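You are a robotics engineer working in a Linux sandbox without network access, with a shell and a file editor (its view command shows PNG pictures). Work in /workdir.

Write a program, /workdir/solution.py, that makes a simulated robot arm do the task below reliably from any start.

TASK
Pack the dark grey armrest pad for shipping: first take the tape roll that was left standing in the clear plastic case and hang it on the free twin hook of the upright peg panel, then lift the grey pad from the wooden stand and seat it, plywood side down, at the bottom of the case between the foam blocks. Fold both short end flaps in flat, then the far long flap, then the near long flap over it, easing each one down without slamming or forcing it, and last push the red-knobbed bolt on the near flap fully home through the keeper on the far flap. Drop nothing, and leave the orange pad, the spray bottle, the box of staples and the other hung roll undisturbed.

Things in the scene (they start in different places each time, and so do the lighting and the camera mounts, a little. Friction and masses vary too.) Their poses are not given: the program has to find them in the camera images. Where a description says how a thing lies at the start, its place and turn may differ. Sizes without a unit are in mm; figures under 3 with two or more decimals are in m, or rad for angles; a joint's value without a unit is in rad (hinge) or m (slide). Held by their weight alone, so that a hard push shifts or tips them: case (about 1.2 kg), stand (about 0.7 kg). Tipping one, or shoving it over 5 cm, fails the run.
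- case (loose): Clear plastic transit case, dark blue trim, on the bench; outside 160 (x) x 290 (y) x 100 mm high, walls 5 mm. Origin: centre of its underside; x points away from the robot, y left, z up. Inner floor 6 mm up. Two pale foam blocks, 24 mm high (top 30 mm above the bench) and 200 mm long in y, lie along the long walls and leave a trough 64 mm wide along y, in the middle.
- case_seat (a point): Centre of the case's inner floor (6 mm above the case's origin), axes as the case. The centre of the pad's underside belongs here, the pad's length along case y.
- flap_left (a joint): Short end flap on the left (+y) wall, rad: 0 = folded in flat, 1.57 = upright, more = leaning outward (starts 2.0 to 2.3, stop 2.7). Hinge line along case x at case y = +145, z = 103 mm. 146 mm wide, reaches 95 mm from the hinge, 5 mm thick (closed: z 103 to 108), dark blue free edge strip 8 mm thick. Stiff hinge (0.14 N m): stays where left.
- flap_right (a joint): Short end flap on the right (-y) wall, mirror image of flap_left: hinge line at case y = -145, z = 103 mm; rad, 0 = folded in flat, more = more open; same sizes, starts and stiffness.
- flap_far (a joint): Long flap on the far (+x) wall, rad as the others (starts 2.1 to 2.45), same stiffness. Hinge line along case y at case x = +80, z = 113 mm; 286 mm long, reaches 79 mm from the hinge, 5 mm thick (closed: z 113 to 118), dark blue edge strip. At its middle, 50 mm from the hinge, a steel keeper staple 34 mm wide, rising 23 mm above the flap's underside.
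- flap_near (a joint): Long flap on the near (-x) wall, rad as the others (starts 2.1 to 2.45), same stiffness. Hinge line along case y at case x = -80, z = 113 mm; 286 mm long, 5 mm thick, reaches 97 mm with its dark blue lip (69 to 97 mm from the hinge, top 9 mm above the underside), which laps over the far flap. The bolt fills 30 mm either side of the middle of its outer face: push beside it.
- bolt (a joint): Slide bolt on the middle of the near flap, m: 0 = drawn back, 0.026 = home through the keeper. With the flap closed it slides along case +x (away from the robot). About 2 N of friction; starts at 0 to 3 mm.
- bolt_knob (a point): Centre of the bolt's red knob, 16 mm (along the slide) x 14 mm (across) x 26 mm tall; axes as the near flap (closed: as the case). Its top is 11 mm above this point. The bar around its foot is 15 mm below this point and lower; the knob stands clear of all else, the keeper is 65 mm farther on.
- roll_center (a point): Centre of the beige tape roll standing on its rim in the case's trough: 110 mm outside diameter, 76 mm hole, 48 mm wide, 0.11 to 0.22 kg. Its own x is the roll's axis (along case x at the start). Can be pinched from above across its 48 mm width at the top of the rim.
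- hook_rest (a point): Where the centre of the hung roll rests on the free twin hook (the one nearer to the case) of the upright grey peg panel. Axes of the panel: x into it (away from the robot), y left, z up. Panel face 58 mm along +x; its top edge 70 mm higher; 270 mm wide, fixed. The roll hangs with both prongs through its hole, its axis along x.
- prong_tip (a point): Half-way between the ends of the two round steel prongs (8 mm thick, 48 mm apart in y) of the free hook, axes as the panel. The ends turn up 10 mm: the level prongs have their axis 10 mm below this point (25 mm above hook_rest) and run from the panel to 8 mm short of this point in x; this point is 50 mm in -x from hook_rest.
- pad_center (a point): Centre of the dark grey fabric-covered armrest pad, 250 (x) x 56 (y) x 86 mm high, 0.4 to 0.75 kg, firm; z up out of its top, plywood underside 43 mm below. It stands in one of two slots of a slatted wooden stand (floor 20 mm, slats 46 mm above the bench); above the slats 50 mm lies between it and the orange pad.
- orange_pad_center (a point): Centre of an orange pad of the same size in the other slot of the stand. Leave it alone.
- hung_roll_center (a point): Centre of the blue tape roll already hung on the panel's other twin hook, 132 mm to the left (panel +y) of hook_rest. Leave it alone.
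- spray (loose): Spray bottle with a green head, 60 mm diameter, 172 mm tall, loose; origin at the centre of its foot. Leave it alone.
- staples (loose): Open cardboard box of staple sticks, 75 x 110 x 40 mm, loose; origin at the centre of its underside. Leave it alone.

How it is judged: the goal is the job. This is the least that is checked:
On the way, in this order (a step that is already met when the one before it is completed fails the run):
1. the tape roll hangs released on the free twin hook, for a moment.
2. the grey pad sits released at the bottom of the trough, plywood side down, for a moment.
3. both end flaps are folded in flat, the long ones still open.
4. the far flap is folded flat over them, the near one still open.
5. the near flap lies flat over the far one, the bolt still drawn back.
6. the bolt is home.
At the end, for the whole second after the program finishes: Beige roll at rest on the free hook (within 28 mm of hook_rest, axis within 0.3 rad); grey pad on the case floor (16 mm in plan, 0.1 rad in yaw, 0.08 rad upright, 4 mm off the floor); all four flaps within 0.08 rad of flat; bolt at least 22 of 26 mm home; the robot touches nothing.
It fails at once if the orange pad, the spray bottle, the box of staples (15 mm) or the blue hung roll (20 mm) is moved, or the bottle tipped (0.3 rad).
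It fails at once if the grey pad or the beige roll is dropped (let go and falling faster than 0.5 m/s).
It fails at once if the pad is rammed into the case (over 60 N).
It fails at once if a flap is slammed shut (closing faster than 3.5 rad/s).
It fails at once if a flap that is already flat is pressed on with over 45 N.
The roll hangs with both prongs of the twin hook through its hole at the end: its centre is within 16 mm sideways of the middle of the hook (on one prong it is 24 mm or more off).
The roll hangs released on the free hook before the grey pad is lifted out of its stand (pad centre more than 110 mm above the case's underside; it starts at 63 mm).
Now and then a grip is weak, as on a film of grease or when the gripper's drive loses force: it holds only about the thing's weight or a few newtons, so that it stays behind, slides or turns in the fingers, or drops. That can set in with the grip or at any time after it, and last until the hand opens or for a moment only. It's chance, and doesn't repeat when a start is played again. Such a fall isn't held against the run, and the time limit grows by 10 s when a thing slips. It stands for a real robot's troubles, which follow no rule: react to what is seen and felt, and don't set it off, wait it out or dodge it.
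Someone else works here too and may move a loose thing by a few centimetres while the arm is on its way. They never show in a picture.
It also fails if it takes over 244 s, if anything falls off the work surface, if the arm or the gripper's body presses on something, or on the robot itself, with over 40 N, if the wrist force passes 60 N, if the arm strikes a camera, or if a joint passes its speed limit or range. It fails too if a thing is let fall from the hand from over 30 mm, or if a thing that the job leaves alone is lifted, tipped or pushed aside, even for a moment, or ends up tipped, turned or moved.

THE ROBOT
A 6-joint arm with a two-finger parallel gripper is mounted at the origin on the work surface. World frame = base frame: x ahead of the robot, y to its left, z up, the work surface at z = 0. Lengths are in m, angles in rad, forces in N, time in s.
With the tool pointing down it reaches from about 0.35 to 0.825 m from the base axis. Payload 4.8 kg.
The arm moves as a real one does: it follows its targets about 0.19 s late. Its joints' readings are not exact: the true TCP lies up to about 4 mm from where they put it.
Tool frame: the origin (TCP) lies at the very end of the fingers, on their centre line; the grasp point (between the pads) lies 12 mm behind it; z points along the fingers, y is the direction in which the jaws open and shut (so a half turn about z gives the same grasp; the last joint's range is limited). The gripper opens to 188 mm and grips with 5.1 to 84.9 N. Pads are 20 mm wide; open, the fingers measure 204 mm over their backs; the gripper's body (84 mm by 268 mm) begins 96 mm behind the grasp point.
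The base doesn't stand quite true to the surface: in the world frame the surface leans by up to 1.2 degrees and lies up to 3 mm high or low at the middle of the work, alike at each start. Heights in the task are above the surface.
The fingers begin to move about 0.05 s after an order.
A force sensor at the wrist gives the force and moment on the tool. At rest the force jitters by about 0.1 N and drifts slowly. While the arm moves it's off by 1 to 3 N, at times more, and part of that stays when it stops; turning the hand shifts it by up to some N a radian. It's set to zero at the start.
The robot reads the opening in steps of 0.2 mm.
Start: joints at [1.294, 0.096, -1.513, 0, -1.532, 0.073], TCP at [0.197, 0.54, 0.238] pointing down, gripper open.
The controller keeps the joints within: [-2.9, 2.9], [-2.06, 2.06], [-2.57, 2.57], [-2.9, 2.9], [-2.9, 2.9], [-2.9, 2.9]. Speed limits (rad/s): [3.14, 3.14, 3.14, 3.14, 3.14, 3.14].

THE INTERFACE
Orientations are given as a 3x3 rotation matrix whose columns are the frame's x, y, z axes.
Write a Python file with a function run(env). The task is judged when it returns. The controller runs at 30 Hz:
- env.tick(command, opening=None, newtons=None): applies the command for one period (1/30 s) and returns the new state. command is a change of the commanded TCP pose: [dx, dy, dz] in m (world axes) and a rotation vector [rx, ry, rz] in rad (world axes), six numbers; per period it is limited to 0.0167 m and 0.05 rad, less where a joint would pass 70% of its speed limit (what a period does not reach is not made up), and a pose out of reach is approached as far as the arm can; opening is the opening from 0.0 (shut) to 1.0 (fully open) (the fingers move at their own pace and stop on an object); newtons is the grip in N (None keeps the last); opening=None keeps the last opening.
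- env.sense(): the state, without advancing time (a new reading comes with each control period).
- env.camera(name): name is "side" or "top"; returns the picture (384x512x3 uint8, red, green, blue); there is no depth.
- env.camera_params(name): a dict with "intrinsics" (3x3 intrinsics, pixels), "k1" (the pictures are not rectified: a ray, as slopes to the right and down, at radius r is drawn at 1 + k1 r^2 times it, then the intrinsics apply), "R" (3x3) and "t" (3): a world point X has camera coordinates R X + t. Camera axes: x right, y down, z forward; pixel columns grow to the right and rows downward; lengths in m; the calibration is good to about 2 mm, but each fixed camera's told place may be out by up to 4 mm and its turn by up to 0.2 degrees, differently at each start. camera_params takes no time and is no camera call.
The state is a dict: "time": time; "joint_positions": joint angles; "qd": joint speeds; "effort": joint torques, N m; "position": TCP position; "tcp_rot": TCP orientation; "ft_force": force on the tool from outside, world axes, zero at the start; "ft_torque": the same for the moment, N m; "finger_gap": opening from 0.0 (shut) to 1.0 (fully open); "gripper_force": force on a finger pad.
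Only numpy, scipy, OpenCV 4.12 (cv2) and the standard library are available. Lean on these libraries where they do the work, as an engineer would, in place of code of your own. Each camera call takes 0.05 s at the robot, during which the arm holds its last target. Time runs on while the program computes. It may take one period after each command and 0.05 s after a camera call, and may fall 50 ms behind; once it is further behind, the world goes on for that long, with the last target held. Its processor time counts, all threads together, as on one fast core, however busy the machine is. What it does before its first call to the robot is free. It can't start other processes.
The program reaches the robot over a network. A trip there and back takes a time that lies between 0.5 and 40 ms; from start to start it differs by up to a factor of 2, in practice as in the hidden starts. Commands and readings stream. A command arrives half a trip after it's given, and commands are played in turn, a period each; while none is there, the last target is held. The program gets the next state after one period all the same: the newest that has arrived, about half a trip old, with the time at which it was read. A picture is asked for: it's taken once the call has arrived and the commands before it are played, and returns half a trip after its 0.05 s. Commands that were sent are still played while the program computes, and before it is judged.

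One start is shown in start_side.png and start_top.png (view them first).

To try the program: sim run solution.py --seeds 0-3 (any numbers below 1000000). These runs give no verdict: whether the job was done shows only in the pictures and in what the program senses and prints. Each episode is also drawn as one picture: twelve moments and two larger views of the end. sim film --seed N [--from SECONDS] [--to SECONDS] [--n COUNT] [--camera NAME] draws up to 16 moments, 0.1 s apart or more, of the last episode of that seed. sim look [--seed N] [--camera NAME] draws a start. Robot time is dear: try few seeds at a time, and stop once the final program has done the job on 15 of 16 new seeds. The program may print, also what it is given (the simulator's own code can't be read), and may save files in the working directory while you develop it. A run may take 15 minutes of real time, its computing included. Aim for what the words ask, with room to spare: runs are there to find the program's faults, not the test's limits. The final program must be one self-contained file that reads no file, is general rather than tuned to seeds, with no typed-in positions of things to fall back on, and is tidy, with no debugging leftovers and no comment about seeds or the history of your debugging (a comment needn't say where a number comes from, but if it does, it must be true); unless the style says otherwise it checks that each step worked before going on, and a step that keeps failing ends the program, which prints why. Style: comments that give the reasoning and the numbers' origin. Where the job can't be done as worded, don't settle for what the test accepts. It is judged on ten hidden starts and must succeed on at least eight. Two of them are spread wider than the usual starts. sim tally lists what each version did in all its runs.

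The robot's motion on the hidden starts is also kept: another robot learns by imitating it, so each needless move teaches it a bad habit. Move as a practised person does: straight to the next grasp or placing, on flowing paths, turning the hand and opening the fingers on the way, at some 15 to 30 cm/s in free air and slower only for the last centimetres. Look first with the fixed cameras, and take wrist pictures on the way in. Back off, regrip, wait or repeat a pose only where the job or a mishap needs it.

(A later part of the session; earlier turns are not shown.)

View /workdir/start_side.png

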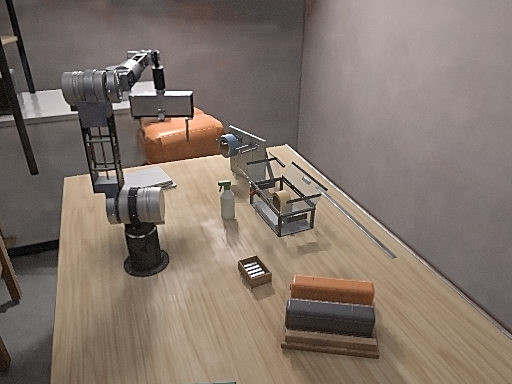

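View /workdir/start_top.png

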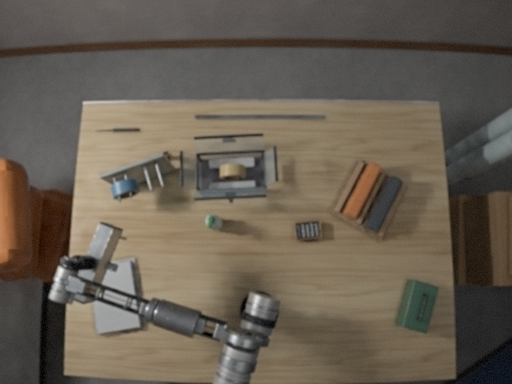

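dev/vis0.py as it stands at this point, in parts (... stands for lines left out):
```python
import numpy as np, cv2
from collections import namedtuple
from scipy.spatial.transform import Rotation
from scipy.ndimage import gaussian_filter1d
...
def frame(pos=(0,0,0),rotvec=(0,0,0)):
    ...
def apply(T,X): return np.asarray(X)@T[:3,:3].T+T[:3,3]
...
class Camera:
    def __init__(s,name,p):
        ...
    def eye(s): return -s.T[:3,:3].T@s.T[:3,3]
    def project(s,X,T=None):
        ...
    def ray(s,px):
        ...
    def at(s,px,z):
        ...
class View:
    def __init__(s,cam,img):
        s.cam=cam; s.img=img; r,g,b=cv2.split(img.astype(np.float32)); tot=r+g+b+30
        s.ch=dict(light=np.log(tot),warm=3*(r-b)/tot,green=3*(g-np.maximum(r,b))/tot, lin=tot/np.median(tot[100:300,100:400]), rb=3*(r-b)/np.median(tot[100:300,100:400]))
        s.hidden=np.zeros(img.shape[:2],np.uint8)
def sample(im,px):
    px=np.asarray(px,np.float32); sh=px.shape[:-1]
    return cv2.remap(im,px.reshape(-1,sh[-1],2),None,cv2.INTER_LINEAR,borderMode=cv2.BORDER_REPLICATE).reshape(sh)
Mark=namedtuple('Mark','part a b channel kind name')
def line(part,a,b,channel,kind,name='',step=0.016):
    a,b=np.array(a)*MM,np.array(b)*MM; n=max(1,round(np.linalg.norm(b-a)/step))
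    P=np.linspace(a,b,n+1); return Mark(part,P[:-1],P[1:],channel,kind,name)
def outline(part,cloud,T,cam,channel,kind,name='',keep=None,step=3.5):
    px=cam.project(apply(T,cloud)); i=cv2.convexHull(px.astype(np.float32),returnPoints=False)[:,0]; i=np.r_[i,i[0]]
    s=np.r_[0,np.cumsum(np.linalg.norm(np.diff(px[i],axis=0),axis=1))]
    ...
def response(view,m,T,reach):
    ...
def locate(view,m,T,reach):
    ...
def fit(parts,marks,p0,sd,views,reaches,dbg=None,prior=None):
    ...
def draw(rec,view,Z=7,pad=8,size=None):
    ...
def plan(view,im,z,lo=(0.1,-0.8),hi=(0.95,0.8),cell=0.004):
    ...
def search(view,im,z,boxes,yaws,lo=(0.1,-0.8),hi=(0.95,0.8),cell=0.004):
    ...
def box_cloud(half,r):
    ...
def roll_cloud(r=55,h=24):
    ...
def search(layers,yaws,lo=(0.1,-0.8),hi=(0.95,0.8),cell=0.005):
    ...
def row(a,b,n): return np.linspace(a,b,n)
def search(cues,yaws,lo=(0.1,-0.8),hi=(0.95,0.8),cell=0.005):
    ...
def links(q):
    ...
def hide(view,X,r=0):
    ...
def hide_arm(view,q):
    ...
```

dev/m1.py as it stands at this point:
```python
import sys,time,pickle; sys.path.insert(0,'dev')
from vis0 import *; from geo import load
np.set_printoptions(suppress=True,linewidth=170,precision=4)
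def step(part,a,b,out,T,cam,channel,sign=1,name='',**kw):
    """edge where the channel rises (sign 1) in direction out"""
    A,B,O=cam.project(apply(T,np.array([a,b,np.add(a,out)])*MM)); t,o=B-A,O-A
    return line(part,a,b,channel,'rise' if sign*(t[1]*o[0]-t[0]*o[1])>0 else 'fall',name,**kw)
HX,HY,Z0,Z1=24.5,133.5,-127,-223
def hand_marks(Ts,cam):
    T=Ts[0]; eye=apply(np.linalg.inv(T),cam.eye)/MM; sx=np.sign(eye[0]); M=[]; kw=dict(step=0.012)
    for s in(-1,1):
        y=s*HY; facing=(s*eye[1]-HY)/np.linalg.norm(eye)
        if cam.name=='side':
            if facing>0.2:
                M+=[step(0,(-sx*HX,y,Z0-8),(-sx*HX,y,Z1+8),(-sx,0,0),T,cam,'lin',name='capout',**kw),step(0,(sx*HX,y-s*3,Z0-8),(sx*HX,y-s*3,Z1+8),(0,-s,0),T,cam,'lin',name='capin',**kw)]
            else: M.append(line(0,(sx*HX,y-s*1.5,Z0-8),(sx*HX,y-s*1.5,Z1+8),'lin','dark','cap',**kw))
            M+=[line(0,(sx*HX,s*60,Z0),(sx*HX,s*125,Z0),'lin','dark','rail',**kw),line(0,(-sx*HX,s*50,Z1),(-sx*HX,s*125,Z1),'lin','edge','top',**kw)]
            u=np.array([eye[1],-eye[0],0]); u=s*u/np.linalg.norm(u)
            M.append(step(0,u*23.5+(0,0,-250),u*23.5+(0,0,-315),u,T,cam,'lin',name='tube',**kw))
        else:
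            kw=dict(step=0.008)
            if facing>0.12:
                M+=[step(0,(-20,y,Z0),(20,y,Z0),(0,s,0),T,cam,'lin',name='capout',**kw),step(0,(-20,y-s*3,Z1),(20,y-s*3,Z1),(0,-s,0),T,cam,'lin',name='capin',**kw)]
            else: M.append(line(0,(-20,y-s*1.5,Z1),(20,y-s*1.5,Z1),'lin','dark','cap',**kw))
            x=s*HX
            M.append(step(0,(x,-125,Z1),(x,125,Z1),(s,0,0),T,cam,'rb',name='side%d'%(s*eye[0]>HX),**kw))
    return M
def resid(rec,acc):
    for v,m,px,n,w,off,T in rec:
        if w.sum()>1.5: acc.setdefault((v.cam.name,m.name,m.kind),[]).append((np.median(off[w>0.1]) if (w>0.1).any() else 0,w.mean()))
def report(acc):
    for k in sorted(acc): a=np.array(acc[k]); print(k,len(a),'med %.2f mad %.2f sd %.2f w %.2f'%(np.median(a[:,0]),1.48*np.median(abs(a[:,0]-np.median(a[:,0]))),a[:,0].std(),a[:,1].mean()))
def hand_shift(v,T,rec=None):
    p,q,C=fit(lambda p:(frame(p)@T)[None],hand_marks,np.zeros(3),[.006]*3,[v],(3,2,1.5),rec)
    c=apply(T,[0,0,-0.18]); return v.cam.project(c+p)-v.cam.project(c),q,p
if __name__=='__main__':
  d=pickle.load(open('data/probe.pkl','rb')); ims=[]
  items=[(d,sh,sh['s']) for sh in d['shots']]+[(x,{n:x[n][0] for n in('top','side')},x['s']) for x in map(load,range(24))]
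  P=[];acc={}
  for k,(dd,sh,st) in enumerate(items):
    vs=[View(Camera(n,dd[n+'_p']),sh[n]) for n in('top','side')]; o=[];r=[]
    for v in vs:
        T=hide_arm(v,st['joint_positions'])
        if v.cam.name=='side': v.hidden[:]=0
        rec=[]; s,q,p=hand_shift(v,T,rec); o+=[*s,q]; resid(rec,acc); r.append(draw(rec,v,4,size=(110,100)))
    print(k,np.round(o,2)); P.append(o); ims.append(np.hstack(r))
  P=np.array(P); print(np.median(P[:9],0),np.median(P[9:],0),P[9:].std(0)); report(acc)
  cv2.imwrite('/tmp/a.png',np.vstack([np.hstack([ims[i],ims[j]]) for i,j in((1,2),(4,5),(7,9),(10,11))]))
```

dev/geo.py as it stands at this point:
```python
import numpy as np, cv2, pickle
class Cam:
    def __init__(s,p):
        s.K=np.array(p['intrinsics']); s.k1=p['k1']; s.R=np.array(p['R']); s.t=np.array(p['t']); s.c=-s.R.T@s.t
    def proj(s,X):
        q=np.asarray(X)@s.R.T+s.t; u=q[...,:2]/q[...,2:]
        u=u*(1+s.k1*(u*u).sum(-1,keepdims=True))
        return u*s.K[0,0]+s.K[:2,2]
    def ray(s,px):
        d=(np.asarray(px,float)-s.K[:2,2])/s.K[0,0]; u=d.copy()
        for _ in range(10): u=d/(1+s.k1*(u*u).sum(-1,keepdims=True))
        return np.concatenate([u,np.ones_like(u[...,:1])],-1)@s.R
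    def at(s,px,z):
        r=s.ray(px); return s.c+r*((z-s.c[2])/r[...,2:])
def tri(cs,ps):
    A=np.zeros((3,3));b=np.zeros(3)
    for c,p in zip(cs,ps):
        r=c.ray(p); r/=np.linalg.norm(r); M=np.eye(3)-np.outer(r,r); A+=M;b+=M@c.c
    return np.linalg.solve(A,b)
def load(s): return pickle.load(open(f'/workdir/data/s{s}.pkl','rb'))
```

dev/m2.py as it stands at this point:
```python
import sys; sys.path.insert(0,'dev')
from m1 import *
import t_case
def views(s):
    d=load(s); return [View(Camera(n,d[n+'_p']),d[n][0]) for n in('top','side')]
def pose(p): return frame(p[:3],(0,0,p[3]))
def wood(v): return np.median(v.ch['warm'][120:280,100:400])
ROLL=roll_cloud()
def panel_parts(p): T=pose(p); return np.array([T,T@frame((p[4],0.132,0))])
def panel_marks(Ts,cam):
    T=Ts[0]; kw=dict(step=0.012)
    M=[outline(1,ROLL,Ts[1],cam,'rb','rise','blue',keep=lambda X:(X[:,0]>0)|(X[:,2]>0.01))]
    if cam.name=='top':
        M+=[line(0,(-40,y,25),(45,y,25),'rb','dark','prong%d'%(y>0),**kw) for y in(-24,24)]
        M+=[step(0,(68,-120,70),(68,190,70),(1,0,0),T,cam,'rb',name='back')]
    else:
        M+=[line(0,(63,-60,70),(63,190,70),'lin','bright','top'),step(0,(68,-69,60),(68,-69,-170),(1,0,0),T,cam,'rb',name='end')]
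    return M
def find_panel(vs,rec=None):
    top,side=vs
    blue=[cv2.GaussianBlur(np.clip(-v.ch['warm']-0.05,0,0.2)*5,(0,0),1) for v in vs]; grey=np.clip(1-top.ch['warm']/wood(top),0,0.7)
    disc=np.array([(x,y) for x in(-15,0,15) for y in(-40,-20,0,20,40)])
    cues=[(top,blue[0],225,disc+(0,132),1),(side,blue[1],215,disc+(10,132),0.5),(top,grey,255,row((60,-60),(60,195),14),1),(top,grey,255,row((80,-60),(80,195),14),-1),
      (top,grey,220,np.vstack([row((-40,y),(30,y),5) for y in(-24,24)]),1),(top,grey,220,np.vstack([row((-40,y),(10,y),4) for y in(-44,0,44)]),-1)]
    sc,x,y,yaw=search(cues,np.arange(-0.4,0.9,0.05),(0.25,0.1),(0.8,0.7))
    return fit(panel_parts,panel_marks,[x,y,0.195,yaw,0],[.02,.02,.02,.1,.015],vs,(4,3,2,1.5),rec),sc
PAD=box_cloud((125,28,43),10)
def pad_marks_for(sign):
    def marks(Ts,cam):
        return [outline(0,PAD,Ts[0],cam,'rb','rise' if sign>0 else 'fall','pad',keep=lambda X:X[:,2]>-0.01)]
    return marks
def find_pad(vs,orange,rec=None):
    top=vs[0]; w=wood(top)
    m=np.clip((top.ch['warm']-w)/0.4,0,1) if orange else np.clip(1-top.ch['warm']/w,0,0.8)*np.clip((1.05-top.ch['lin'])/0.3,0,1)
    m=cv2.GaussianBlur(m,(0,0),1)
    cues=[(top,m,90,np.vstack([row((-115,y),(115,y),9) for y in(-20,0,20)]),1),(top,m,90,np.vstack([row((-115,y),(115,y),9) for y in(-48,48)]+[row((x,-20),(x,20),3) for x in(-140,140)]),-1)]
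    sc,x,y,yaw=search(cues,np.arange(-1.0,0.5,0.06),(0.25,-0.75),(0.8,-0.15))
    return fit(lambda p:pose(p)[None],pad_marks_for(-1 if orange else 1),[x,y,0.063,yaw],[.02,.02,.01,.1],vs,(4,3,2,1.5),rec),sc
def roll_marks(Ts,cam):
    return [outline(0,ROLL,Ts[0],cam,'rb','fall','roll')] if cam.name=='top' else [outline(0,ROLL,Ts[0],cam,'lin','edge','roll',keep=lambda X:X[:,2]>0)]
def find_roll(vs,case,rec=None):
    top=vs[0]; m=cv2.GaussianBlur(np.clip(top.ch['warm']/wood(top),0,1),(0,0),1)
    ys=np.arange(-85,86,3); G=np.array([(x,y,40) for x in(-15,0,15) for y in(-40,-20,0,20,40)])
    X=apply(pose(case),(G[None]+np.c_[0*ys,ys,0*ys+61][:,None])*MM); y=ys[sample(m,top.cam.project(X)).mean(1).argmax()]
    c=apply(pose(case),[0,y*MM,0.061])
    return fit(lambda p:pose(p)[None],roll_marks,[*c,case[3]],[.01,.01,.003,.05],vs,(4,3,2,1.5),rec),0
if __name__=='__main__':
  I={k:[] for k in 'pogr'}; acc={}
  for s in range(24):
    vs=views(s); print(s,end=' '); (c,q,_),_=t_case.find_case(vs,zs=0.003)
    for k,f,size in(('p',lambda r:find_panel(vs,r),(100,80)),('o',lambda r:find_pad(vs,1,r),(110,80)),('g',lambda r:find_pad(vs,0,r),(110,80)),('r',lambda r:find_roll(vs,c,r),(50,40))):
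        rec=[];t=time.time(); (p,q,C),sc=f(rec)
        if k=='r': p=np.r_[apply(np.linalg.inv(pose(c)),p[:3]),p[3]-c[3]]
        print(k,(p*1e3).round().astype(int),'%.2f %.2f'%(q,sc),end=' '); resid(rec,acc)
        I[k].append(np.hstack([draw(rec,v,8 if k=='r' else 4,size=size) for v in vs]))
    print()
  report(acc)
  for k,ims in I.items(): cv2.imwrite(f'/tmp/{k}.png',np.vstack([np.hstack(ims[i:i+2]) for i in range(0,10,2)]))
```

```bash
cd /workdir; cat > dev/p1.py <<'E'
"""Pack the grey armrest pad: hang the tape roll, seat the pad, fold four flaps, shoot the bolt.

Seeing. Each thing has a small model: lines and outlines that show as dark ridges or as steps of
colour. A vote over the bench finds it roughly, then the model is fitted to both pictures to a
fraction of a pixel. The cameras' told poses are out by more than the pad's play in the trough, so
they are corrected on the gripper's housing whenever the hand has to stand still anyway.

Moving. A lead point runs along straight legs and the commanded pose is a moving average of it,
which rounds the corners and eases the starts and stops. Every contact is ended by force.

All poses are in the bench frame (the base frame, levelled to the bench), in m and rad. Shapes of
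things are written in mm, as the task gives them.
"""
import time
from collections import deque, namedtuple

import cv2
import numpy as np
from scipy.ndimage import gaussian_filter1d
from scipy.spatial.transform import Rotation

MM = 1e-3
PERIOD = 1 / 30


# ------------------------------------------------------------------------------------ geometry

def frame(position=(0, 0, 0), rotvec=(0, 0, 0)):
    T = np.eye(4)
    T[:3, :3] = cv2.Rodrigues(np.array(rotvec, float))[0]
    T[:3, 3] = position
    return T


def upright(p):
    """Frame of a thing that stands at p = (x, y, z, yaw, ...)."""
    return frame(p[:3], (0, 0, p[3]))


def apply(T, points):
    return np.asarray(points) @ T[:3, :3].T + T[:3, 3]


def place(T, points):
    """Points given in mm in the frame T, in the bench frame."""
    return apply(T, np.asarray(points) * MM)


def within(T, points):
    """Points of the bench frame, in mm in the frame T."""
    return apply(np.linalg.inv(T), points) / MM


def row(a, b, n):
    return np.linspace(a, b, n)


def grid(xs, ys):
    return np.array([(x, y) for x in xs for y in ys], float)


# The bench in the base frame. Its lean is alike at each start; this is the plane through four
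# places touched with the fingertips (they lie within 0.2 mm of it).
BENCH = frame((0, 0, 0.0021), (-0.0023, 0.0095, 0))

# Offset and axis of each joint, fitted to the poses that the robot reports for its joint angles.
LINKS = [((0, 0, 0.2438), (0, 0, 1)), ((0, 0.0108, 0), (0, 1, 0)), ((0, 0, 0.3863), (0, -1, 0)),
         ((0, 0, 0.5368), (0, 0, 1)), ((0, 0, 0), (0, -1, 0)), ((0, -0.0526, 0), (0, 0, 1))]
TOOL = frame((0, 0, 0.3692), (0, 0, np.pi))
START_JOINTS = np.array([1.294, 0.096, -1.513, 0, -1.532, 0.073])      # from the task


def link_frames(joints):
    """The frames of the six links and of the tool."""
    T, frames = np.linalg.inv(BENCH), []
    for (offset, axis), angle in zip(LINKS, joints):
        T = T @ frame(offset, np.multiply(axis, angle))
        frames.append(T)
    return frames + [T @ TOOL]


def rounded_box(half, radius):
    """Points whose convex hull is a box with rounded edges."""
    a, b = grid(*[np.linspace(0, np.pi / 2, 4)] * 2).T
    corner = np.subtract(half, radius) + radius * np.c_[np.cos(a) * np.cos(b),
                                                        np.sin(a) * np.cos(b), np.sin(b)]
    return np.vstack([corner * (i, j, k) for i in (1, -1) for j in (1, -1) for k in (1, -1)])


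def drum(radius, half_width):
    """Points whose convex hull is a cylinder along x."""
    x, a = grid((-half_width, half_width), np.linspace(0, 2 * np.pi, 36, endpoint=False)).T
    return np.c_[x, radius * np.cos(a), radius * np.sin(a)]


ROLL = drum(55, 24)
PAD = rounded_box((125, 28, 43), 12)          # the rounding is judged from the pictures
HOUSING = rounded_box((24.5, 133.5, 48), 1) - (0, 0, 175)     # tool frame, fitted to pictures

# A flap's frame has x from the hinge to the free edge, y along the hinge, z out of its outer face.
# heading: where x points when shut, in the case; hinge: its distance from the middle and height;
# strip: middle of the dark edge strip (x, z); edge: the flap's thickness at the free edge.
Flap = namedtuple("Flap", "name heading hinge reach half_length strip edge")
LEFT, RIGHT, FAR, NEAR = range(4)
FLAPS = [Flap("left", -np.pi / 2, (145, 103), 95, 73, (90, 4), 8),
         Flap("right", np.pi / 2, (145, 103), 95, 73, (90, 4), 8),
         Flap("far", np.pi, (80, 113), 79, 143, (74, 4), 8),
         Flap("near", 0.0, (80, 113), 97, 143, (83, 6), 9)]


def flap_frame(case, index, angle):
    flap = FLAPS[index]
    hinge = np.array([-flap.hinge[0], 0, flap.hinge[1]]) * MM
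    return case @ frame(rotvec=(0, 0, flap.heading)) @ frame(hinge, (0, -angle, 0))


# ------------------------------------------------------------------------------------- cameras

class Camera:
    """A fixed camera, with a Kalman estimate of the error in its told pose."""

    def __init__(self, name, params):
        self.name, self.k1 = name, params["k1"]
        self.K = np.array(params["intrinsics"], float)
        told = np.eye(4)
        told[:3, :3], told[:3, 3] = params["R"], params["t"]
        self.T = told @ BENCH
        # Up to 4 mm and 0.2 degrees, taken as evenly spread.
        self.cov = np.diag([0.0023] * 3 + [0.002] * 3) ** 2

    @property
    def eye(self):
        return np.linalg.inv(self.T)[:3, 3]

    def project(self, points, T=None):
        q = apply(self.T if T is None else T, points)
        slope = q[..., :2] / q[..., 2:]
        slope = slope * (1 + self.k1 * (slope * slope).sum(-1, keepdims=True))
        return slope * self.K[(0, 1), (0, 1)] + self.K[:2, 2]

    def on_plane(self, pixel, z):
        """The point at height z that is drawn at this pixel."""
        slope = cv2.undistortPoints(np.array([[pixel]], float), self.K, (self.k1, 0, 0, 0))[0, 0]
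        ray = np.r_[slope, 1] @ self.T[:3, :3]
        return self.eye + ray * (z - self.eye[2]) / ray[2]

    def sensitivity(self, point):
        """Shift of a point's pixel per unit of each of the six pose errors."""
        moved = [self.project(point, frame(e[:3], e[3:]) @ self.T) for e in 1e-4 * np.eye(6)]
        return (np.array(moved) - self.project(point)).T / 1e-4

    def doubt(self, point):
        """Covariance of the pixel at which a point shows."""
        H = self.sensitivity(point)
        return H @ self.cov @ H.T

    def correct(self, point, shift, noise):
        """Learn from a known point that showed `shift` pixels from where it was expected."""
        H = self.sensitivity(point)
        gain = self.cov @ H.T @ np.linalg.inv(H @ self.cov @ H.T + noise)
        error = gain @ shift
        self.T = frame(error[:3], error[3:]) @ self.T
        self.cov = self.cov - gain @ H @ self.cov


def sample(image, pixels):
    pixels = np.asarray(pixels, np.float32)
    shape = pixels.shape[:-1]
    return cv2.remap(image, pixels.reshape(-1, shape[-1], 2), None, cv2.INTER_LINEAR,
                     borderMode=cv2.BORDER_REPLICATE).reshape(shape)


class View:
    """One picture, as the channels that the models use, and where the robot hides the scene."""

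    # Capsules round the arm: link, end points and radius in mm, sized on the pictures.
    ARM = [(1, [(0, -110, 0), (0, 110, 0)], 70), (1, [(0, 50, 0), (0, 50, 386)], 60),
           (2, [(0, -20, 0), (0, 120, 0)], 65), (3, [(0, 0, -537), (0, 0, -250)], 40),
           (3, [(0, 0, -250), (0, 0, 0)], 24), (4, [(0, -45, 0), (0, 30, 0)], 36),
           (5, [(0, 0, 0), (0, 0, 135)], 24)]

    def __init__(self, camera, picture, links):
        self.camera, self.picture, self.tool = camera, picture, links[-1]
        r, g, b = cv2.split(picture.astype(np.float32))
        total = r + g + b + 30                # the offset keeps noise in the blacks from counting
        # Brightness and colour are taken relative to the bare wood, which fills most of the
        # middle of the work, so that the lighting drops out.
        bench = camera.project(np.c_[grid(row(0.2, 0.8, 20), row(-0.7, 0.7, 30)), np.zeros(600)])
        warm = (r - b) / total
        self.light = total / np.median(sample(total, bench))
        self.log = np.log(self.light)
        self.warm = warm / np.median(sample(warm, bench))      # wood 1, grey 0, blue below 0
        self.tint = self.warm * self.light    # the same, but blurring linearly: for edges
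        self.green, self.red = (g - (r + b) / 2) / total, (r - g) / total
        self.hidden = np.zeros(total.shape, np.uint8)
        for link, ends, radius in self.ARM:
            self.hide(place(links[link], ends), radius)
        self.behind_arm = self.hidden.copy()
        self.hide(place(self.tool, HOUSING))
        self.hide(place(self.tool, [(0, 0, -10), (0, -45, -120), (0, 45, -120), (-55, 0, -120)]))

    def hide(self, points, radius=0):
        hull = cv2.convexHull(np.rint(self.camera.project(points)).astype(np.int32))
        depth = apply(self.camera.T, points)[:, 2].min()
        cv2.fillConvexPoly(self.hidden, hull, 1)
        cv2.polylines(self.hidden, [hull], True, 1,
                      int(2 * radius * MM * self.camera.K[0, 0] / depth) + 3)

    def cue(self, image, blur=1.0):
        """A map for voting: blurred, and without what the robot hides."""
        return cv2.GaussianBlur(image * (self.hidden == 0), (0, 0), blur)

    def dark_lines(self):
        return self.cue(np.minimum(cv2.morphologyEx(self.log, cv2.MORPH_BLACKHAT,
                                                    np.ones((7, 7))), 0.4), 0.8)


# ------------------------------------------------------------------------------- model fitting

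# A mark is a chain of short segments a-b (mm, in one part of a model) along which a channel shows
# a "dark" or "bright" ridge, or a step: "rise", "fall" (to the segment's side) or "edge" (either).
Mark = namedtuple("Mark", "part a b channel kind")
Fit = namedtuple("Fit", "p quality cov")


def line(a, b, channel, kind, part=0, length=14):
    points = row(a, b, max(1, round(np.linalg.norm(np.subtract(b, a)) / length)) + 1)
    return Mark(part, points[:-1], points[1:], channel, kind)


def step(a, b, towards, T, camera, channel, part=0, length=12):
    """A line across which the channel rises in the direction `towards`."""
    start, end, beside = camera.project(place(T, [a, b, np.add(a, towards)]))
    along, out = end - start, beside - start
    return line(a, b, channel, "rise" if along[1] * out[0] > along[0] * out[1] else "fall",
                part, length)


def outline(cloud, T, camera, channel, kind, part=0, keep=None):
    """The silhouette of a convex thing; "rise" means that the channel is higher outside."""
    pixels = camera.project(place(T, cloud))
    hull = cv2.convexHull(pixels.astype(np.float32), returnPoints=False)[:, 0]
    hull = np.r_[hull, hull[0]]
    way = np.r_[0, np.cumsum(np.linalg.norm(np.diff(pixels[hull], axis=0), axis=1))]
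    marks = row(0, way[-1], int(way[-1] / 3.5) + 1)
    points = np.stack([np.interp(marks, way, c) for c in cloud[hull].T], axis=1)
    a, b = points[:-1], points[1:]
    wanted = slice(None) if keep is None else keep((a + b) / 2)
    return Mark(part, a[wanted], b[wanted], channel, kind)


def locate(view, mark, T, shift, reach):
    """Search across each segment for its feature, within `reach` pixels.

    Returns the normals, how far along them the features lie, how clear they are (0 to 1) and
    which segments can be seen at all.
    """
    a, b = view.camera.project(place(T, np.array([mark.a, mark.b]))) + shift
    along, middle = b - a, (a + b) / 2
    normal = along[:, ::-1] * (1, -1) / (np.linalg.norm(along, axis=1, keepdims=True) + 1e-9)
    h = 0.5
    s = np.arange(-reach - 4.5, reach + 4.51, h)
    strip = (middle[:, None, None] + along[:, None, None] * row(-1 / 3, 1 / 3, 3)[:, None, None]
             + normal[:, None, None] * s[:, None])
    profile = sample(getattr(view, mark.channel), strip).mean(axis=1)
    soft = 1.4 if mark.channel in ("warm", "tint") else 1      # colour is blurred more than light
    if mark.kind in ("dark", "bright"):
        width = 1.2 * soft / h
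        response = 2 * width ** 2 * gaussian_filter1d(profile, width, order=2)
    else:
        width = 0.8 * soft / h
        response = 2.5 * width * gaussian_filter1d(profile, width, order=1)
    response = {"bright": -response, "fall": -response, "edge": abs(response)}.get(mark.kind, response)
    s, response = s[8:-8], response[:, 8:-8]
    inner = response[:, 1:-1]
    peaks = inner * ((inner >= response[:, :-2]) & (inner > response[:, 2:]))
    best = (peaks * np.exp(-0.5 * (s[1:-1] / reach) ** 2)).argmax(axis=1)
    i = np.arange(len(best))
    low, top, high = (response[i, best + k] for k in range(3))
    offset = s[best + 1] + h / 2 * np.clip((low - high) / (low - 2 * top + high - 1e-9), -1, 1)
    seen = sample(view.hidden, middle) == 0
    # Noise and wood grain respond with up to about 0.03; five times that counts in full.
    return normal, offset, np.clip((peaks[i, best] - 0.03) / 0.12, 0, 1) * seen, seen


def fit(parts, marks, start, spread, views, reaches=(4, 3, 2, 1.5), pause=None, floating=True):
    """Fit a model to the views by repeated search and robust least squares.

    parts(p) gives the frames of its parts and marks(frames, camera) what a camera sees of them;
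    `spread` is how far p may be from `start`. If `floating`, each picture may shift as a whole by
    as much as its camera is in doubt, so that the two are averaged instead of fighting. The
    quality is the share of the visible marks that were found where the fitted model puts them.
    """
    n = len(start)
    prior = np.r_[start, np.zeros(2 * len(views))]
    stiffness = np.diag(np.r_[np.asarray(spread, float) ** -2, np.full(2 * len(views), 1e6)])
    if floating:
        for k, view in enumerate(views):
            block = slice(n + 2 * k, n + 2 * k + 2)
            doubt = view.camera.doubt(parts(prior[:n])[0][:3, 3]) + 0.1 ** 2 * np.eye(2)
            stiffness[block, block] = np.linalg.inv(doubt)
    p = prior.copy()
    for reach in reaches:
        frames = np.array(parts(p[:n]))
        nudged = np.array([parts(p[:n] + e) for e in 1e-4 * np.eye(n)])
        rows = []
        for k, view in enumerate(views):
            block = slice(n + 2 * k, n + 2 * k + 2)
            for mark in marks(frames, view.camera):
                if not len(mark.a):
                    continue
                normal, *found = locate(view, mark, frames[mark.part], p[block], reach)
                middle, T = (mark.a + mark.b) / 2 * MM, nudged[:, mark.part]
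                moved = view.camera.project(middle @ T[:, :3, :3].swapaxes(1, 2) + T[:, None, :3, 3])
                moved -= view.camera.project(apply(frames[mark.part], middle))
                J = np.zeros((len(middle), len(p)))
                J[:, :n], J[:, block] = (moved * normal).sum(-1).T / 1e-4, normal
                rows.append((J, *found))
        J, offset, clear, seen = map(np.concatenate, zip(*rows))
        change = np.zeros(len(p))
        for tolerance in np.geomspace(reach, max(0.6, reach / 4), 6):
            # A good feature is placed to about half a pixel.
            weight = clear / (1 + ((offset - J @ change) / tolerance) ** 2) ** 2 / 0.5 ** 2
            normal_matrix = J.T @ (J * weight[:, None]) + stiffness
            change = np.linalg.solve(normal_matrix, J.T @ (weight * offset) + stiffness @ (prior - p))
        p += change
        if pause:
            pause()
    quality = (clear * (abs(offset - J @ change) < 0.8)).sum() / max(seen.sum(), 8)
    return Fit(p[:n], quality, np.linalg.inv(normal_matrix)[:n, :n])


def vote(cues, yaws, centre, extent, pause=None, cell=0.005):
    """Rough (x, y, yaw) of a thing within `extent` of `centre`, and its score.

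    A cue is (view, map, height, points, weight): the map should be high at those points (mm, in
    the thing's plan) at that height. Each map is redrawn as a plan of its plane, where shifting
    the thing is just shifting the map.
    """
    rim = int(max(np.hypot(*cue[3].T).max() for cue in cues) * MM / cell) + 2
    x, y = (c + cell * np.arange(-int(e / cell) - rim, int(e / cell) + rim + 1)
            for c, e in zip(centre, extent))
    plans = []
    for view, image, z, points, weight in cues:
        plane = np.stack(np.broadcast_arrays(x[:, None], y, z * MM), axis=-1)
        plans.append(sample(image, view.camera.project(plane)) * (weight / len(points)))
        if pause:
            pause()
    h, w = len(x) - 2 * rim, len(y) - 2 * rim
    best = (-np.inf,)
    for yaw in yaws:
        score, turn = np.zeros((h, w), np.float32), frame(rotvec=(0, 0, yaw))[:2, :2]
        for plan, cue in zip(plans, cues):
            for i, j in np.rint(cue[3] @ turn.T * MM / cell).astype(int) + rim:
                score += plan[i:i + h, j:j + w]
        _, top, _, (j, i) = cv2.minMaxLoc(score)
        best = max(best, (top, x[i + rim], y[j + rim], yaw))
    return *best[1:], best[0]


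# -------------------------------------------------------------------------------------- models

def hand_marks(frames, camera):
    """The gripper's housing: a grey box with dark end caps, a dark rail and a black neck."""
    T, marks = frames[0], []
    (half_x, half_y, low), high = HOUSING.max(axis=0), HOUSING[:, 2].min()
    eye = within(T, camera.eye)
    front = np.sign(eye[0])
    for end in (-1, 1):
        y = end * half_y
        facing = (end * eye[1] - half_y) / np.linalg.norm(eye)     # how fully this cap is seen

        def post(x, y):
            return (x, y, low - 8), (x, y, high + 8)

        def bar(y, z):
            return (-20, y, z), (20, y, z)

        if camera.name == "side":
            x = front * half_x
            if facing > 0.2:
                marks += [step(*post(-x, y), (-front, 0, 0), T, camera, "light"),
                          step(*post(x, y - 4 * end), (0, -end, 0), T, camera, "light")]
            else:
                marks.append(line(*post(x, y - 1.5 * end), "light", "dark"))
            across = end * np.array([eye[1], -eye[0], 0]) / np.hypot(*eye[:2])
            marks += [line((x, 60 * end, low), (x, 125 * end, low), "light", "dark"),
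                      line((-x, 50 * end, high), (-x, 125 * end, high), "light", "edge"),
                      step(25 * across - (0, 0, 250), 25 * across - (0, 0, 315), across,
                           T, camera, "light")]
        else:
            if facing > 0.12:
                marks += [step(*bar(y, low), (0, end, 0), T, camera, "light", length=8),
                          step(*bar(y - 3 * end, high), (0, -end, 0), T, camera, "light", length=8)]
            else:
                marks.append(line(*bar(y - 1.5 * end, high), "light", "dark", length=8))
            if end * eye[0] < half_x + 100:   # a flank that is in view mirrors the wood: no edge
                x = end * half_x
                marks.append(step((x, -125, high), (x, 125, high), (end, 0, 0), T, camera, "tint"))
    return marks


def calibrate(view, pause=None):
    """Correct the view's camera on the housing, whose pose the robot knows."""
    camera, hidden = view.camera, view.hidden
    view.hidden = view.behind_arm if camera.name == "top" else np.zeros_like(hidden)
    found = fit(lambda p: [frame(p) @ view.tool], hand_marks, np.zeros(3), [0.005] * 3, [view],
                (3, 2, 1.5), pause, floating=False)
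    view.hidden = hidden
    centre = place(view.tool, HOUSING.mean(axis=0))
    H = (camera.project(centre + 1e-4 * np.eye(3)) - camera.project(centre)).T / 1e-4
    if found.quality > 0.3:
        # The model's own faults are worth about a quarter of a pixel.
        camera.correct(centre, H @ found.p, H @ found.cov @ H.T + 0.25 ** 2 * np.eye(2))
    return H @ found.p, found.quality


def case_parts(p):
    case = upright(p)
    return [case] + [flap_frame(case, i, angle) for i, angle in enumerate(p[4:])]


def strip_mark(index):
    (x, z), y = FLAPS[index].strip, FLAPS[index].half_length - 5
    return line((x, -y, z), (x, y, z), "log", "dark", part=index + 1)


def case_marks(frames, camera):
    """The dark trim, and the edge strips of the flaps that stand open."""
    marks = [line((78, -130, 104), (78, 130, 104), "log", "dark"),
             line((-65, 143, 97), (65, 143, 97), "log", "dark")]
    if camera.name == "side":
        marks += [line((x, y, z), (x, y, 85), "log", "dark", length=9)
                  for x, y, z in ((-76, -141, 8), (76, -141, 8), (76, 141, 40))]
        marks += [line((-65, -143, 97), (65, -143, 97), "log", "dark"),
                  line((-65, -145, 2), (65, -145, 2), "log", "dark"),
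                  line((-80, -130, 2), (-80, 130, 2), "log", "dark")]
    return marks + [strip_mark(i) for i, T in enumerate(frames[1:]) if T[2, 0] > 0.3]


def find_case(views, last=None, pause=None):
    """The case as (x, y, z, yaw, four flap angles): anywhere ahead, or near where it last was."""
    top, side = views
    dark = [view.dark_lines() for view in views]
    rim = np.vstack([row((78, -130), (78, 130), 10), grid(row(-65, 65, 6), (-143, 143))])
    posts = np.array([(-76, -141), (76, -141), (76, 141)])
    cues = [(top, dark[0], 100, rim, 1), (side, dark[1], 100, rim, 1),
            (side, dark[1], 30, posts, 0.5), (side, dark[1], 65, posts, 0.5),
            (top, top.cue(np.clip(1 - top.warm, 0, 0.7)), 10, grid((-60, 60), row(-130, 130, 8)), 1)]
    if last is None:
        # The flaps' angles are not known yet, so their strips vote on a thickened map.
        strips = np.vstack([grid((-135, 126), row(-135, 135, 8)), grid(row(-65, 65, 6), (-195, 195))])
        cues.append((top, cv2.dilate(dark[0], np.ones((7, 7))), 178, strips, 2))
        x, y, yaw, _ = vote(cues, np.arange(-0.6, 0.61, 0.04), (0.6, 0), (0.25, 0.35), pause)
        angles = [2.15] * 4
    else:
        angles = last[4:]
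        for i in np.flatnonzero(angles > 1.5):
            strip = place(flap_frame(np.eye(4), i, angles[i]), strip_mark(i).a[::2]) / MM
            cues.append((top, dark[0], strip[0, 2], strip[:, :2], 0.5))
        x, y, yaw, _ = vote(cues, last[3] + np.arange(-0.3, 0.31, 0.03), last[:2], (0.07, 0.07), pause)
    body = fit(case_parts, case_marks, [x, y, 0, yaw], [0.01, 0.01, 0.001, 0.05], views, (3, 2), pause)
    # Each open flap stands at the angle that lays its strip on dark lines in both pictures.
    angles = np.array(angles)
    for i in np.flatnonzero(angles > 1.5):
        tried = np.arange(1.6, 2.71, 0.025)
        points = np.array([place(flap_frame(upright(body.p), i, a), strip_mark(i).a) for a in tried])
        score = sum(sample(image, view.camera.project(points)).mean(axis=1)
                    for view, image in zip(views, dark))
        angles[i] = tried[(score - 0.15 * abs(tried - angles[i])).argmax()]
    return fit(case_parts, case_marks, [*body.p[:2], 0, body.p[3], *angles],
               [0.01, 0.01, 0.001, 0.05] + [0.1] * 4, views, (2, 1.5), pause)


def hook_parts(p):
    hook = upright(p)
    return [hook, hook @ frame((p[4], 0.132, 0))]      # the blue roll may sit off the middle


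def hook_marks(frames, camera):
    """The prongs and the panel, which are greyer than the wood, and the blue roll."""
    marks = [outline(ROLL, frames[1], camera, "tint", "rise", part=1,
                     keep=lambda X: (X[:, 0] > 0) | (X[:, 2] > -30))]
    if camera.name == "top":
        marks += [line((-40, y, 25), (35, y, 25), "warm", "dark", length=9) for y in (-24, 24)]
        marks.append(step((70, -60, 70), (70, 195, 70), (1, 0, 0), frames[0], camera, "tint"))
    else:
        marks.append(line((64, -60, 70), (64, 195, 70), "light", "bright"))
    return marks


def find_hook(views, last=None, pause=None):
    """hook_rest as (x, y, z, yaw, the blue roll's place on its prongs)."""
    top, side = views
    if last is None:
        blue = [view.cue(np.clip(-view.warm - 0.1, 0, 0.5) * 2) for view in views]
        grey = top.cue(np.clip(1 - top.warm, 0, 0.7), 0.5)
        disc = grid((-15, 0, 15), row(92, 172, 5))
        # The rough heights only have to put the vote within reach of the fit.
        cues = [(top, blue[0], 210, disc, 1), (side, blue[1], 195, disc + (10, 0), 0.5),
                (top, grey, 240, grid([60], row(-60, 195, 14)), 1),
                (top, grey, 240, grid([82], row(-60, 195, 14)), -1),
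                (top, grey, 197, grid(row(-40, 30, 5), (-24, 24)), 1),
                (top, grey, 197, grid(row(-40, 10, 4), (-44, 0, 44)), -1)]
        x, y, yaw, _ = vote(cues, np.arange(-0.5, 1.0, 0.05), (0.52, 0.4), (0.28, 0.3), pause)
        last = [x, y, 0.17, yaw, 0]
    return fit(hook_parts, hook_marks, last, [0.02, 0.02, 0.02, 0.1, 0.005], views, pause=pause)


def roll_marks(frames, camera):
    if camera.name == "top":                  # the lower half lies in the roll's own shadow
        return [outline(ROLL, frames[0], camera, "warm", "fall", keep=lambda X: X[:, 2] > -25)]
    return []


def find_roll(views, case, pause=None):
    """The beige roll standing in the trough, as (x, y, z, yaw): warm against the grey floor."""
    top = views[0]
    beige = top.cue(np.clip(top.warm, 0, 1) - 0.5)        # hidden parts count neither way
    ys = np.arange(-85, 86, 3)
    crown = np.c_[grid((-15, 0, 15), row(-45, 45, 7)), np.full(21, 100)]
    pixels = top.camera.project(place(upright(case), crown + ys[:, None, None] * (0, 1, 0)))
    y = ys[sample(beige, pixels).mean(axis=1).argmax()]
    return fit(lambda p: [upright(p)], roll_marks, [*place(upright(case), (0, y, 61)), case[3]],
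               [0.005, 0.01, 0.001, 0.03], views, pause=pause)


def pad_marks(frames, camera):
    """The dark grey pad's outline above the slats: what is round it is lighter and warmer."""
    marks = [outline(PAD, frames[0], camera, channel, "rise", keep=lambda X: X[:, 2] > -12)
             for channel in ("tint", "light")]
    return marks


def find_pad(views, last=None, pause=None):
    """The grey pad as (x, y, z, yaw)."""
    top = views[0]
    grey = top.cue(np.clip(1 - top.warm, 0, 0.8) * np.clip((1.1 - top.light) / 0.3, 0, 1))
    around = np.vstack([grid(row(-115, 115, 9), (-50, 50)), grid((-142, 142), (-20, 0, 20))])
    cues = [(top, grey, 90, grid(row(-115, 115, 9), (-20, 0, 20)), 1), (top, grey, 90, around, -0.7)]
    if last is None:
        x, y, yaw, _ = vote(cues, np.arange(-1.1, 0.6, 0.06), (0.5, -0.47), (0.28, 0.27), pause)
    else:
        x, y, yaw, _ = vote(cues, last[3] + np.arange(-0.36, 0.37, 0.04), last[:2], (0.07, 0.07), pause)
    return fit(lambda p: [upright(p)], pad_marks, [x, y, 0.063, yaw], [0.02, 0.02, 0.001, 0.1],
               views, pause=pause)


def find_bottle(views):
    """Where the bottle's green head is: the place at its height that is green in both pictures."""
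    head = grid((-8, 0, 8), (-8, 0, 8))
    cues = [(view, view.cue(np.clip(view.green - 0.04, 0, 0.1) * 10), 160, head, 1) for view in views]
    x, y, _, score = vote(cues, [0], (0.45, 0.1), (0.3, 0.45), cell=0.004)
    return np.array([x, y]), score
E
cat > dev/dbg.py <<'E'
import sys,time,pickle,glob,importlib.util; sys.path.insert(0,'/workdir/dev')
import numpy as np, cv2
np.set_printoptions(suppress=True,linewidth=190,precision=3)
def module(path):
    sp=importlib.util.spec_from_file_location('S',path); m=importlib.util.module_from_spec(sp); sp.loader.exec_module(m); return m
def hook(S):
    """record the last search of every mark"""
    rec={}; orig=S.locate; ofit=S.fit
    def locate(view,mark,T,shift,reach):
        out=orig(view,mark,T,shift,reach); key=(id(view),mark.part,mark.channel,tuple(mark.a[0].round()) if len(mark.a)<2 or np.allclose(np.diff(mark.b-mark.a,axis=0),0,atol=1e-6) else 'outline',reach)
        rec[key]=(view,mark,T,np.array(shift),*out); return out
    S.locate=locate; return rec
def last(rec): return {k:v for k,v in rec.items() if k[-1]==1.5}
def draw(S,rec,view,Z=4,size=(110,90)):
    R=[x for x in last(rec).values() if x[0] is view]
    if not R: return np.zeros((size[1]*Z,size[0]*Z,3),np.uint8)
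    P=[view.camera.project(S.place(x[2],np.array([x[1].a,x[1].b])))+x[3] for x in R]
    allp=np.vstack([p[0] for p in P]); c=((allp.min(0)+allp.max(0))/2).astype(int); w,h=size; lo=c-[w//2,h//2]
    img=(view.picture*(1-0.25*view.hidden[...,None]*np.array([0,1,1]))).astype(np.uint8)
    im=cv2.warpAffine(np.ascontiguousarray(img[:,:,::-1]),np.array([[Z,0,-lo[0]*Z],[0,Z,-lo[1]*Z]],float),(w*Z,h*Z),flags=cv2.INTER_CUBIC)
    f=lambda q:tuple(((q-lo)*Z).round().astype(int).tolist())
    for x,(A,B) in zip(R,P):
        for a,b,n,o,ww in zip(A,B,x[4],x[5],x[6]):
            cv2.line(im,f(a),f(b),(0,255,0),1,cv2.LINE_AA)
            if ww>0: cv2.circle(im,f((a+b)/2+n*o),2,(0,0,255) if ww>0.5 else (255,0,255),-1)
    return im
def resid(rec,acc,tag=''):
    for k,(v,m,T,sh,n,off,w,seen) in last(rec).items():
        if w.sum()>1.5: acc.setdefault((tag,v.camera.name,k[1],k[2],str(np.array(k[3])),m.kind),[]).append((np.median(off[w>0.1]) if (w>0.1).any() else 0,w[seen].mean()))
def report(acc,n=4):
    for k in sorted(acc):
        a=np.array(acc[k])
        if len(a)>=n: print(*k,len(a),'med %.2f mad %.2f sd %.2f w %.2f'%(np.median(a[:,0]),1.48*np.median(abs(a[:,0]-np.median(a[:,0]))),a[:,0].std(),a[:,1].mean()))
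def sheet(ims,path,cols=2):
    ims=list(ims)
    while len(ims)%cols: ims.append(0*ims[0])
    cv2.imwrite(path,np.vstack([np.hstack(ims[i:i+cols]) for i in range(0,len(ims),cols)]))
def static(S,s):
    d=pickle.load(open(f'/workdir/data/s{s}.pkl','rb')); L=S.link_frames(S.START_JOINTS)
    return [S.View(S.Camera(n,d[n+'_p']),d[n][0],L) for n in('top','side')]
E
cat > dev/t_static.py <<'E'
from dbg import *
S=module(sys.argv[1]); rec=hook(S); acc={}; I={}; seeds=range(*map(int,sys.argv[2].split('-'))); H=[];Z=[]
for s in seeds:
    vs=static(S,s); print(s,end=' '); t=time.time()
    def done(k,size,Z=4):
        resid(rec,acc,k); I.setdefault(k,[]).append(np.hstack([draw(S,rec,v,Z,size) for v in vs])); rec.clear()
    h=[S.calibrate(v) for v in vs]; done('hand',(110,90)); H.append(np.r_[h[0][0],h[1][0],h[0][1],h[1][1]])
    show=lambda k,f:print(k,*(f.p*1e3).round().astype(int),'q%.2f'%f.quality,end=' | ')
    c=S.find_case(vs); done('case',(115,100)); show('C',c)
    k=S.find_hook(vs); done('hook',(100,80)); show('H',k); Z.append(k.p[2])
    r=S.find_roll(vs,c.p); done('roll',(50,40),8); print('R',*S.within(S.upright(c.p),r.p[:3]).round().astype(int)[:2],'q%.2f'%r.quality,end=' | ')
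    p=S.find_pad(vs); done('pad',(110,80)); show('P',p)
    b,sc=S.find_bottle(vs); print('B',*S.within(S.upright(k.p),[*b,0]).round().astype(int)[:2],'%.2f'%sc)
print(np.mean(H,0),np.std(H,0),np.min(H,0),'hookz',np.mean(Z),np.std(Z)); report(acc)
for k,v in I.items(): sheet(v[:10],f'/tmp/{k}.png')
E
python3 dev/t_static.py dev/p1.py 0-24
```

```text
0 C 597 71 -1 -115 2247 2259 2211 2292 q0.85 | H 509 453 169 101 -4 q0.91 | R 7 57 q0.73 | P 522 -291 62 35 q0.77 | B -134 -217 1.32
1 C 565 78 -1 106 2116 2123 2074 2338 q0.90 | H 454 420 176 253 -3 q0.85 | R -2 -6 q0.73 | P 580 -368 62 -134 q0.79 | B -90 -158 1.18
2 C 562 -98 0 -93 2178 2218 2218 2423 q0.87 | H 400 426 173 142 -5 q0.90 | R 2 35 q0.67 | P 517 -357 63 66 q0.73 | B -72 -205 0.99
3 C 612 14 0 86 2041 2125 2410 2452 q0.92 | H 516 389 172 269 -3 q0.94 | R 1 7 q0.73 | P 405 -471 63 -324 q0.69 | B -199 -203 1.32
4 C 593 -37 -1 90 2166 2088 2231 2226 q0.89 | H 481 441 174 208 -3 q0.94 | R -1 35 q0.80 | P 430 -440 63 -77 q0.82 | B -157 -205 0.70
5 C 570 -72 -1 -116 2228 2099 2244 2288 q0.86 | H 558 265 177 266 -2 q0.83 | R 3 -45 q0.67 | P 424 -474 63 -471 q0.64 | B -181 -10 1.20
6 C 552 -143 0 -27 2085 2233 2214 2228 q0.91 | H 494 395 171 370 -4 q0.87 | R 5 22 q0.67 | P 442 -457 63 48 q0.94 | B -209 -120 1.28
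7 C 578 13 0 -60 1978 2223 2119 2203 q0.86 | H 508 326 171 184 -4 q0.87 | R 3 53 q0.73 | P 506 -333 63 -286 q0.78 | B -129 -116 1.23
8 C 600 -51 -1 -12 2073 2067 2403 2449 q0.91 | H 606 352 169 124 -4 q0.89 | R 0 4 q0.73 | P 402 -484 63 -215 q0.85 | B -243 -103 0.89
9 C 569 -117 0 23 2075 2168 2225 2329 q0.82 | H 494 305 175 313 -3 q0.85 | R 5 -16 q0.67 | P 383 -446 63 -394 q0.65 | B -169 -69 0.85
10 C 545 -119 -1 34 2062 2163 2088 2327 q0.88 | H 527 408 172 232 -3 q0.94 | R -1 -21 q0.80 | P 444 -546 63 -315 q0.70 | B -170 -178 0.31
11 C 546 -106 0 -108 2027 2245 2122 2124 q0.92 | H 536 354 172 253 -3 q0.87 | R -1 57 q0.73 | P 500 -513 63 33 q0.63 | B -235 -86 0.52
12 C 579 66 0 -75 2254 2017 2255 2268 q0.90 | H 476 486 176 256 -3 q0.87 | R -2 -24 q0.67 | P 507 -355 64 -52 q0.59 | B -184 -223 1.28
13 C 633 20 -1 -55 2078 1998 2448 2341 q0.91 | H 495 389 172 343 -3 q0.86 | R -1 57 q0.73 | P 427 -352 63 -117 q0.56 | B -240 -145 1.15
14 C 619 22 0 88 2015 2228 2353 2166 q0.91 | H 474 367 174 117 -3 q0.92 | R 3 5 q0.73 | P 593 -373 63 -336 q0.65 | B -109 -175 1.02
15 C 584 -32 -1 -107 2029 1993 2181 2283 q0.88 | H 579 275 175 357 -2 q0.92 | R 3 -43 q0.80 | P 431 -400 63 -395 q0.56 | B -175 -32 1.08
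16 C 539 -124 0 -32 2255 2262 2269 2255 q0.89 | H 539 375 177 306 -2 q0.94 | R 1 -59 q0.73 | P 447 -446 63 -225 q0.59 | B -193 -181 1.30
17 C 587 15 0 -30 2068 2158 2233 2349 q0.92 | H 621 324 173 281 -2 q0.87 | R -2 -20 q0.73 | P 466 -491 63 6 q0.72 | B -264 -40 1.23
18 C 621 -37 -1 -99 1972 2030 2319 2145 q0.87 | H 494 286 176 313 -3 q0.87 | R 3 16 q0.80 | P 556 -446 62 18 q0.65 | B -126 -54 1.46
19 C 564 17 -1 -100 2223 2231 2199 2154 q0.87 | H 538 380 172 233 -3 q0.86 | R -1 37 q0.73 | P 413 -328 63 -338 q0.75 | B -221 -116 1.09
20 C 565 -54 0 7 2030 2199 2126 2315 q0.88 | H 451 365 173 180 -4 q0.95 | R -1 -43 q0.73 | P 478 -454 63 -213 q0.77 | B -86 -181 1.26
21 C 625 -104 -2 -100 2040 2179 2163 2116 q0.87 | H 444 303 168 296 -4 q0.91 | R 4 64 q0.80 | P 371 -466 62 -413 q0.79 | B -89 -52 0.91
22 C 559 -103 0 33 2027 2026 2264 2355 q0.81 | H 428 327 168 108 -6 q0.79 | R 2 64 q0.73 | P 487 -480 63 -191 q0.73 | B -71 -84 1.09
23 C 635 -37 -1 -92 2134 2194 2238 2339 q0.87 | H 452 388 172 197 -4 q0.89 | R 0 38 q0.60 | P 484 -401 63 -115 q0.77 | B -125 -171 1.30
[-1.026 -0.205 -0.27  -0.376  0.96   0.851] [0.756 0.869 0.714 0.728 0.108 0.037] [-2.645 -1.946 -2.081 -1.983  0.5    0.758] hookz 0.17275727564888055 0.0026343397066398264
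case side 0 log [  76. -141.    8.] dark 24 med 0.44 mad 0.12 sd 0.14 w 1.00
case side 0 log [  78. -130.  104.] dark 24 med -0.17 mad 0.22 sd 0.25 w 0.98
case side 0 log [ -65. -143.   97.] dark 24 med -0.40 mad 0.10 sd 0.16 w 1.00
case side 0 log [ -65. -145.    2.] dark 24 med 0.45 mad 0.15 sd 0.20 w 0.96
case side 0 log [ -76. -141.    8.] dark 24 med -0.39 mad 0.14 sd 0.21 w 0.98
case side 0 log [ -80. -130.    2.] dark 24 med -0.78 mad 0.36 sd 0.29 w 0.91
case side 0 log [ 76. 141.  40.] dark 24 med 0.07 mad 0.16 sd 0.17 w 1.00
case side 0 log [-65. 143.  97.] dark 24 med 0.39 mad 0.19 sd 0.15 w 1.00
case side 1 log [ 90. -68.   4.] dark 24 med -0.16 mad 0.11 sd 0.11 w 1.00
case side 2 log [ 90. -68.   4.] dark 24 med 0.04 mad 0.05 sd 0.06 w 0.98
case side 3 log [  74. -138.    4.] dark 24 med -0.12 mad 0.16 sd 0.39 w 0.96
case side 4 log [  83. -138.    6.] dark 24 med 0.29 mad 0.22 sd 0.24 w 0.89
case top 0 log [  78. -130.  104.] dark 24 med 0.16 mad 0.09 sd 0.09 w 1.00
case top 0 log [-65. 143.  97.] dark 24 med -0.15 mad 0.11 sd 0.19 w 0.97
case top 1 log [ 90. -68.   4.] dark 24 med -0.01 mad 0.03 sd 0.03 w 1.00
case top 2 log [ 90. -68.   4.] dark 24 med -0.06 mad 0.09 sd 0.08 w 1.00
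case top 3 log [  74. -138.    4.] dark 24 med 0.03 mad 0.04 sd 0.04 w 1.00
case top 4 log [  83. -138.    6.] dark 24 med -0.14 mad 0.07 sd 0.06 w 1.00
hand side 0 light [   5.   24. -250.] fall 19 med 1.18 mad 0.06 sd 0.08 w 1.00
hand side 0 light [   6.   24. -250.] fall 4 med 1.10 mad 0.05 sd 0.05 w 1.00
hand side 0 light [  -5.  -24. -250.] rise 19 med -0.14 mad 0.09 sd 0.13 w 1.00
hand side 0 light [  -6.  -24. -250.] rise 4 med -0.15 mad 0.16 sd 0.12 w 1.00
hand side 0 light [  24.   50. -223.] edge 24 med 0.11 mad 0.16 sd 0.21 w 0.93
hand side 0 light [  24.  -50. -223.] edge 24 med 0.16 mad 0.11 sd 0.19 w 0.94
hand side 0 light [ -24.   60. -127.] dark 24 med 0.05 mad 0.09 sd 0.15 w 1.00
hand side 0 light [ -24.  -60. -127.] dark 24 med -0.18 mad 0.20 sd 0.18 w 1.00
hand side 0 light [ -24.  132. -135.] dark 24 med 0.17 mad 0.18 sd 0.21 w 1.00
hand side 0 light [ -24. -132. -135.] dark 24 med -0.18 mad 0.09 sd 0.08 w 1.00
hand top 0 light [ -20.  132. -223.] dark 24 med 0.13 mad 0.09 sd 0.10 w 1.00
hand top 0 light [ -20. -132. -223.] dark 24 med -0.22 mad 0.22 sd 0.27 w 0.99
hand top 0 tint [  24. -125. -223.] rise 23 med 0.02 mad 0.02 sd 0.02 w 1.00
hook side 0 light [ 64. -60.  70.] bright 24 med 0.07 mad 0.03 sd 0.04 w 1.00
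hook side 1 tint outline rise 24 med 0.28 mad 0.11 sd 0.16 w 0.96
hook top 0 tint [ 70. -60.  70.] fall 24 med -0.03 mad 0.04 sd 0.06 w 0.99
hook top 0 warm [-40.  24.  25.] dark 24 med 0.00 mad 0.02 sd 0.05 w 0.97
hook top 0 warm [-40. -24.  25.] dark 24 med -0.03 mad 0.05 sd 0.05 w 0.98
hook top 1 tint outline rise 24 med -0.32 mad 0.13 sd 0.14 w 0.89
pad side 0 light outline rise 24 med -0.42 mad 0.35 sd 0.37 w 0.80
pad side 0 tint outline rise 24 med 0.14 mad 0.18 sd 0.27 w 0.95
pad top 0 light outline rise 24 med 0.46 mad 0.35 sd 0.45 w 0.79
pad top 0 tint outline rise 24 med -0.20 mad 0.13 sd 0.12 w 0.98
roll top 0 warm outline fall 24 med 0.10 mad 0.05 sd 0.11 w 0.84
```

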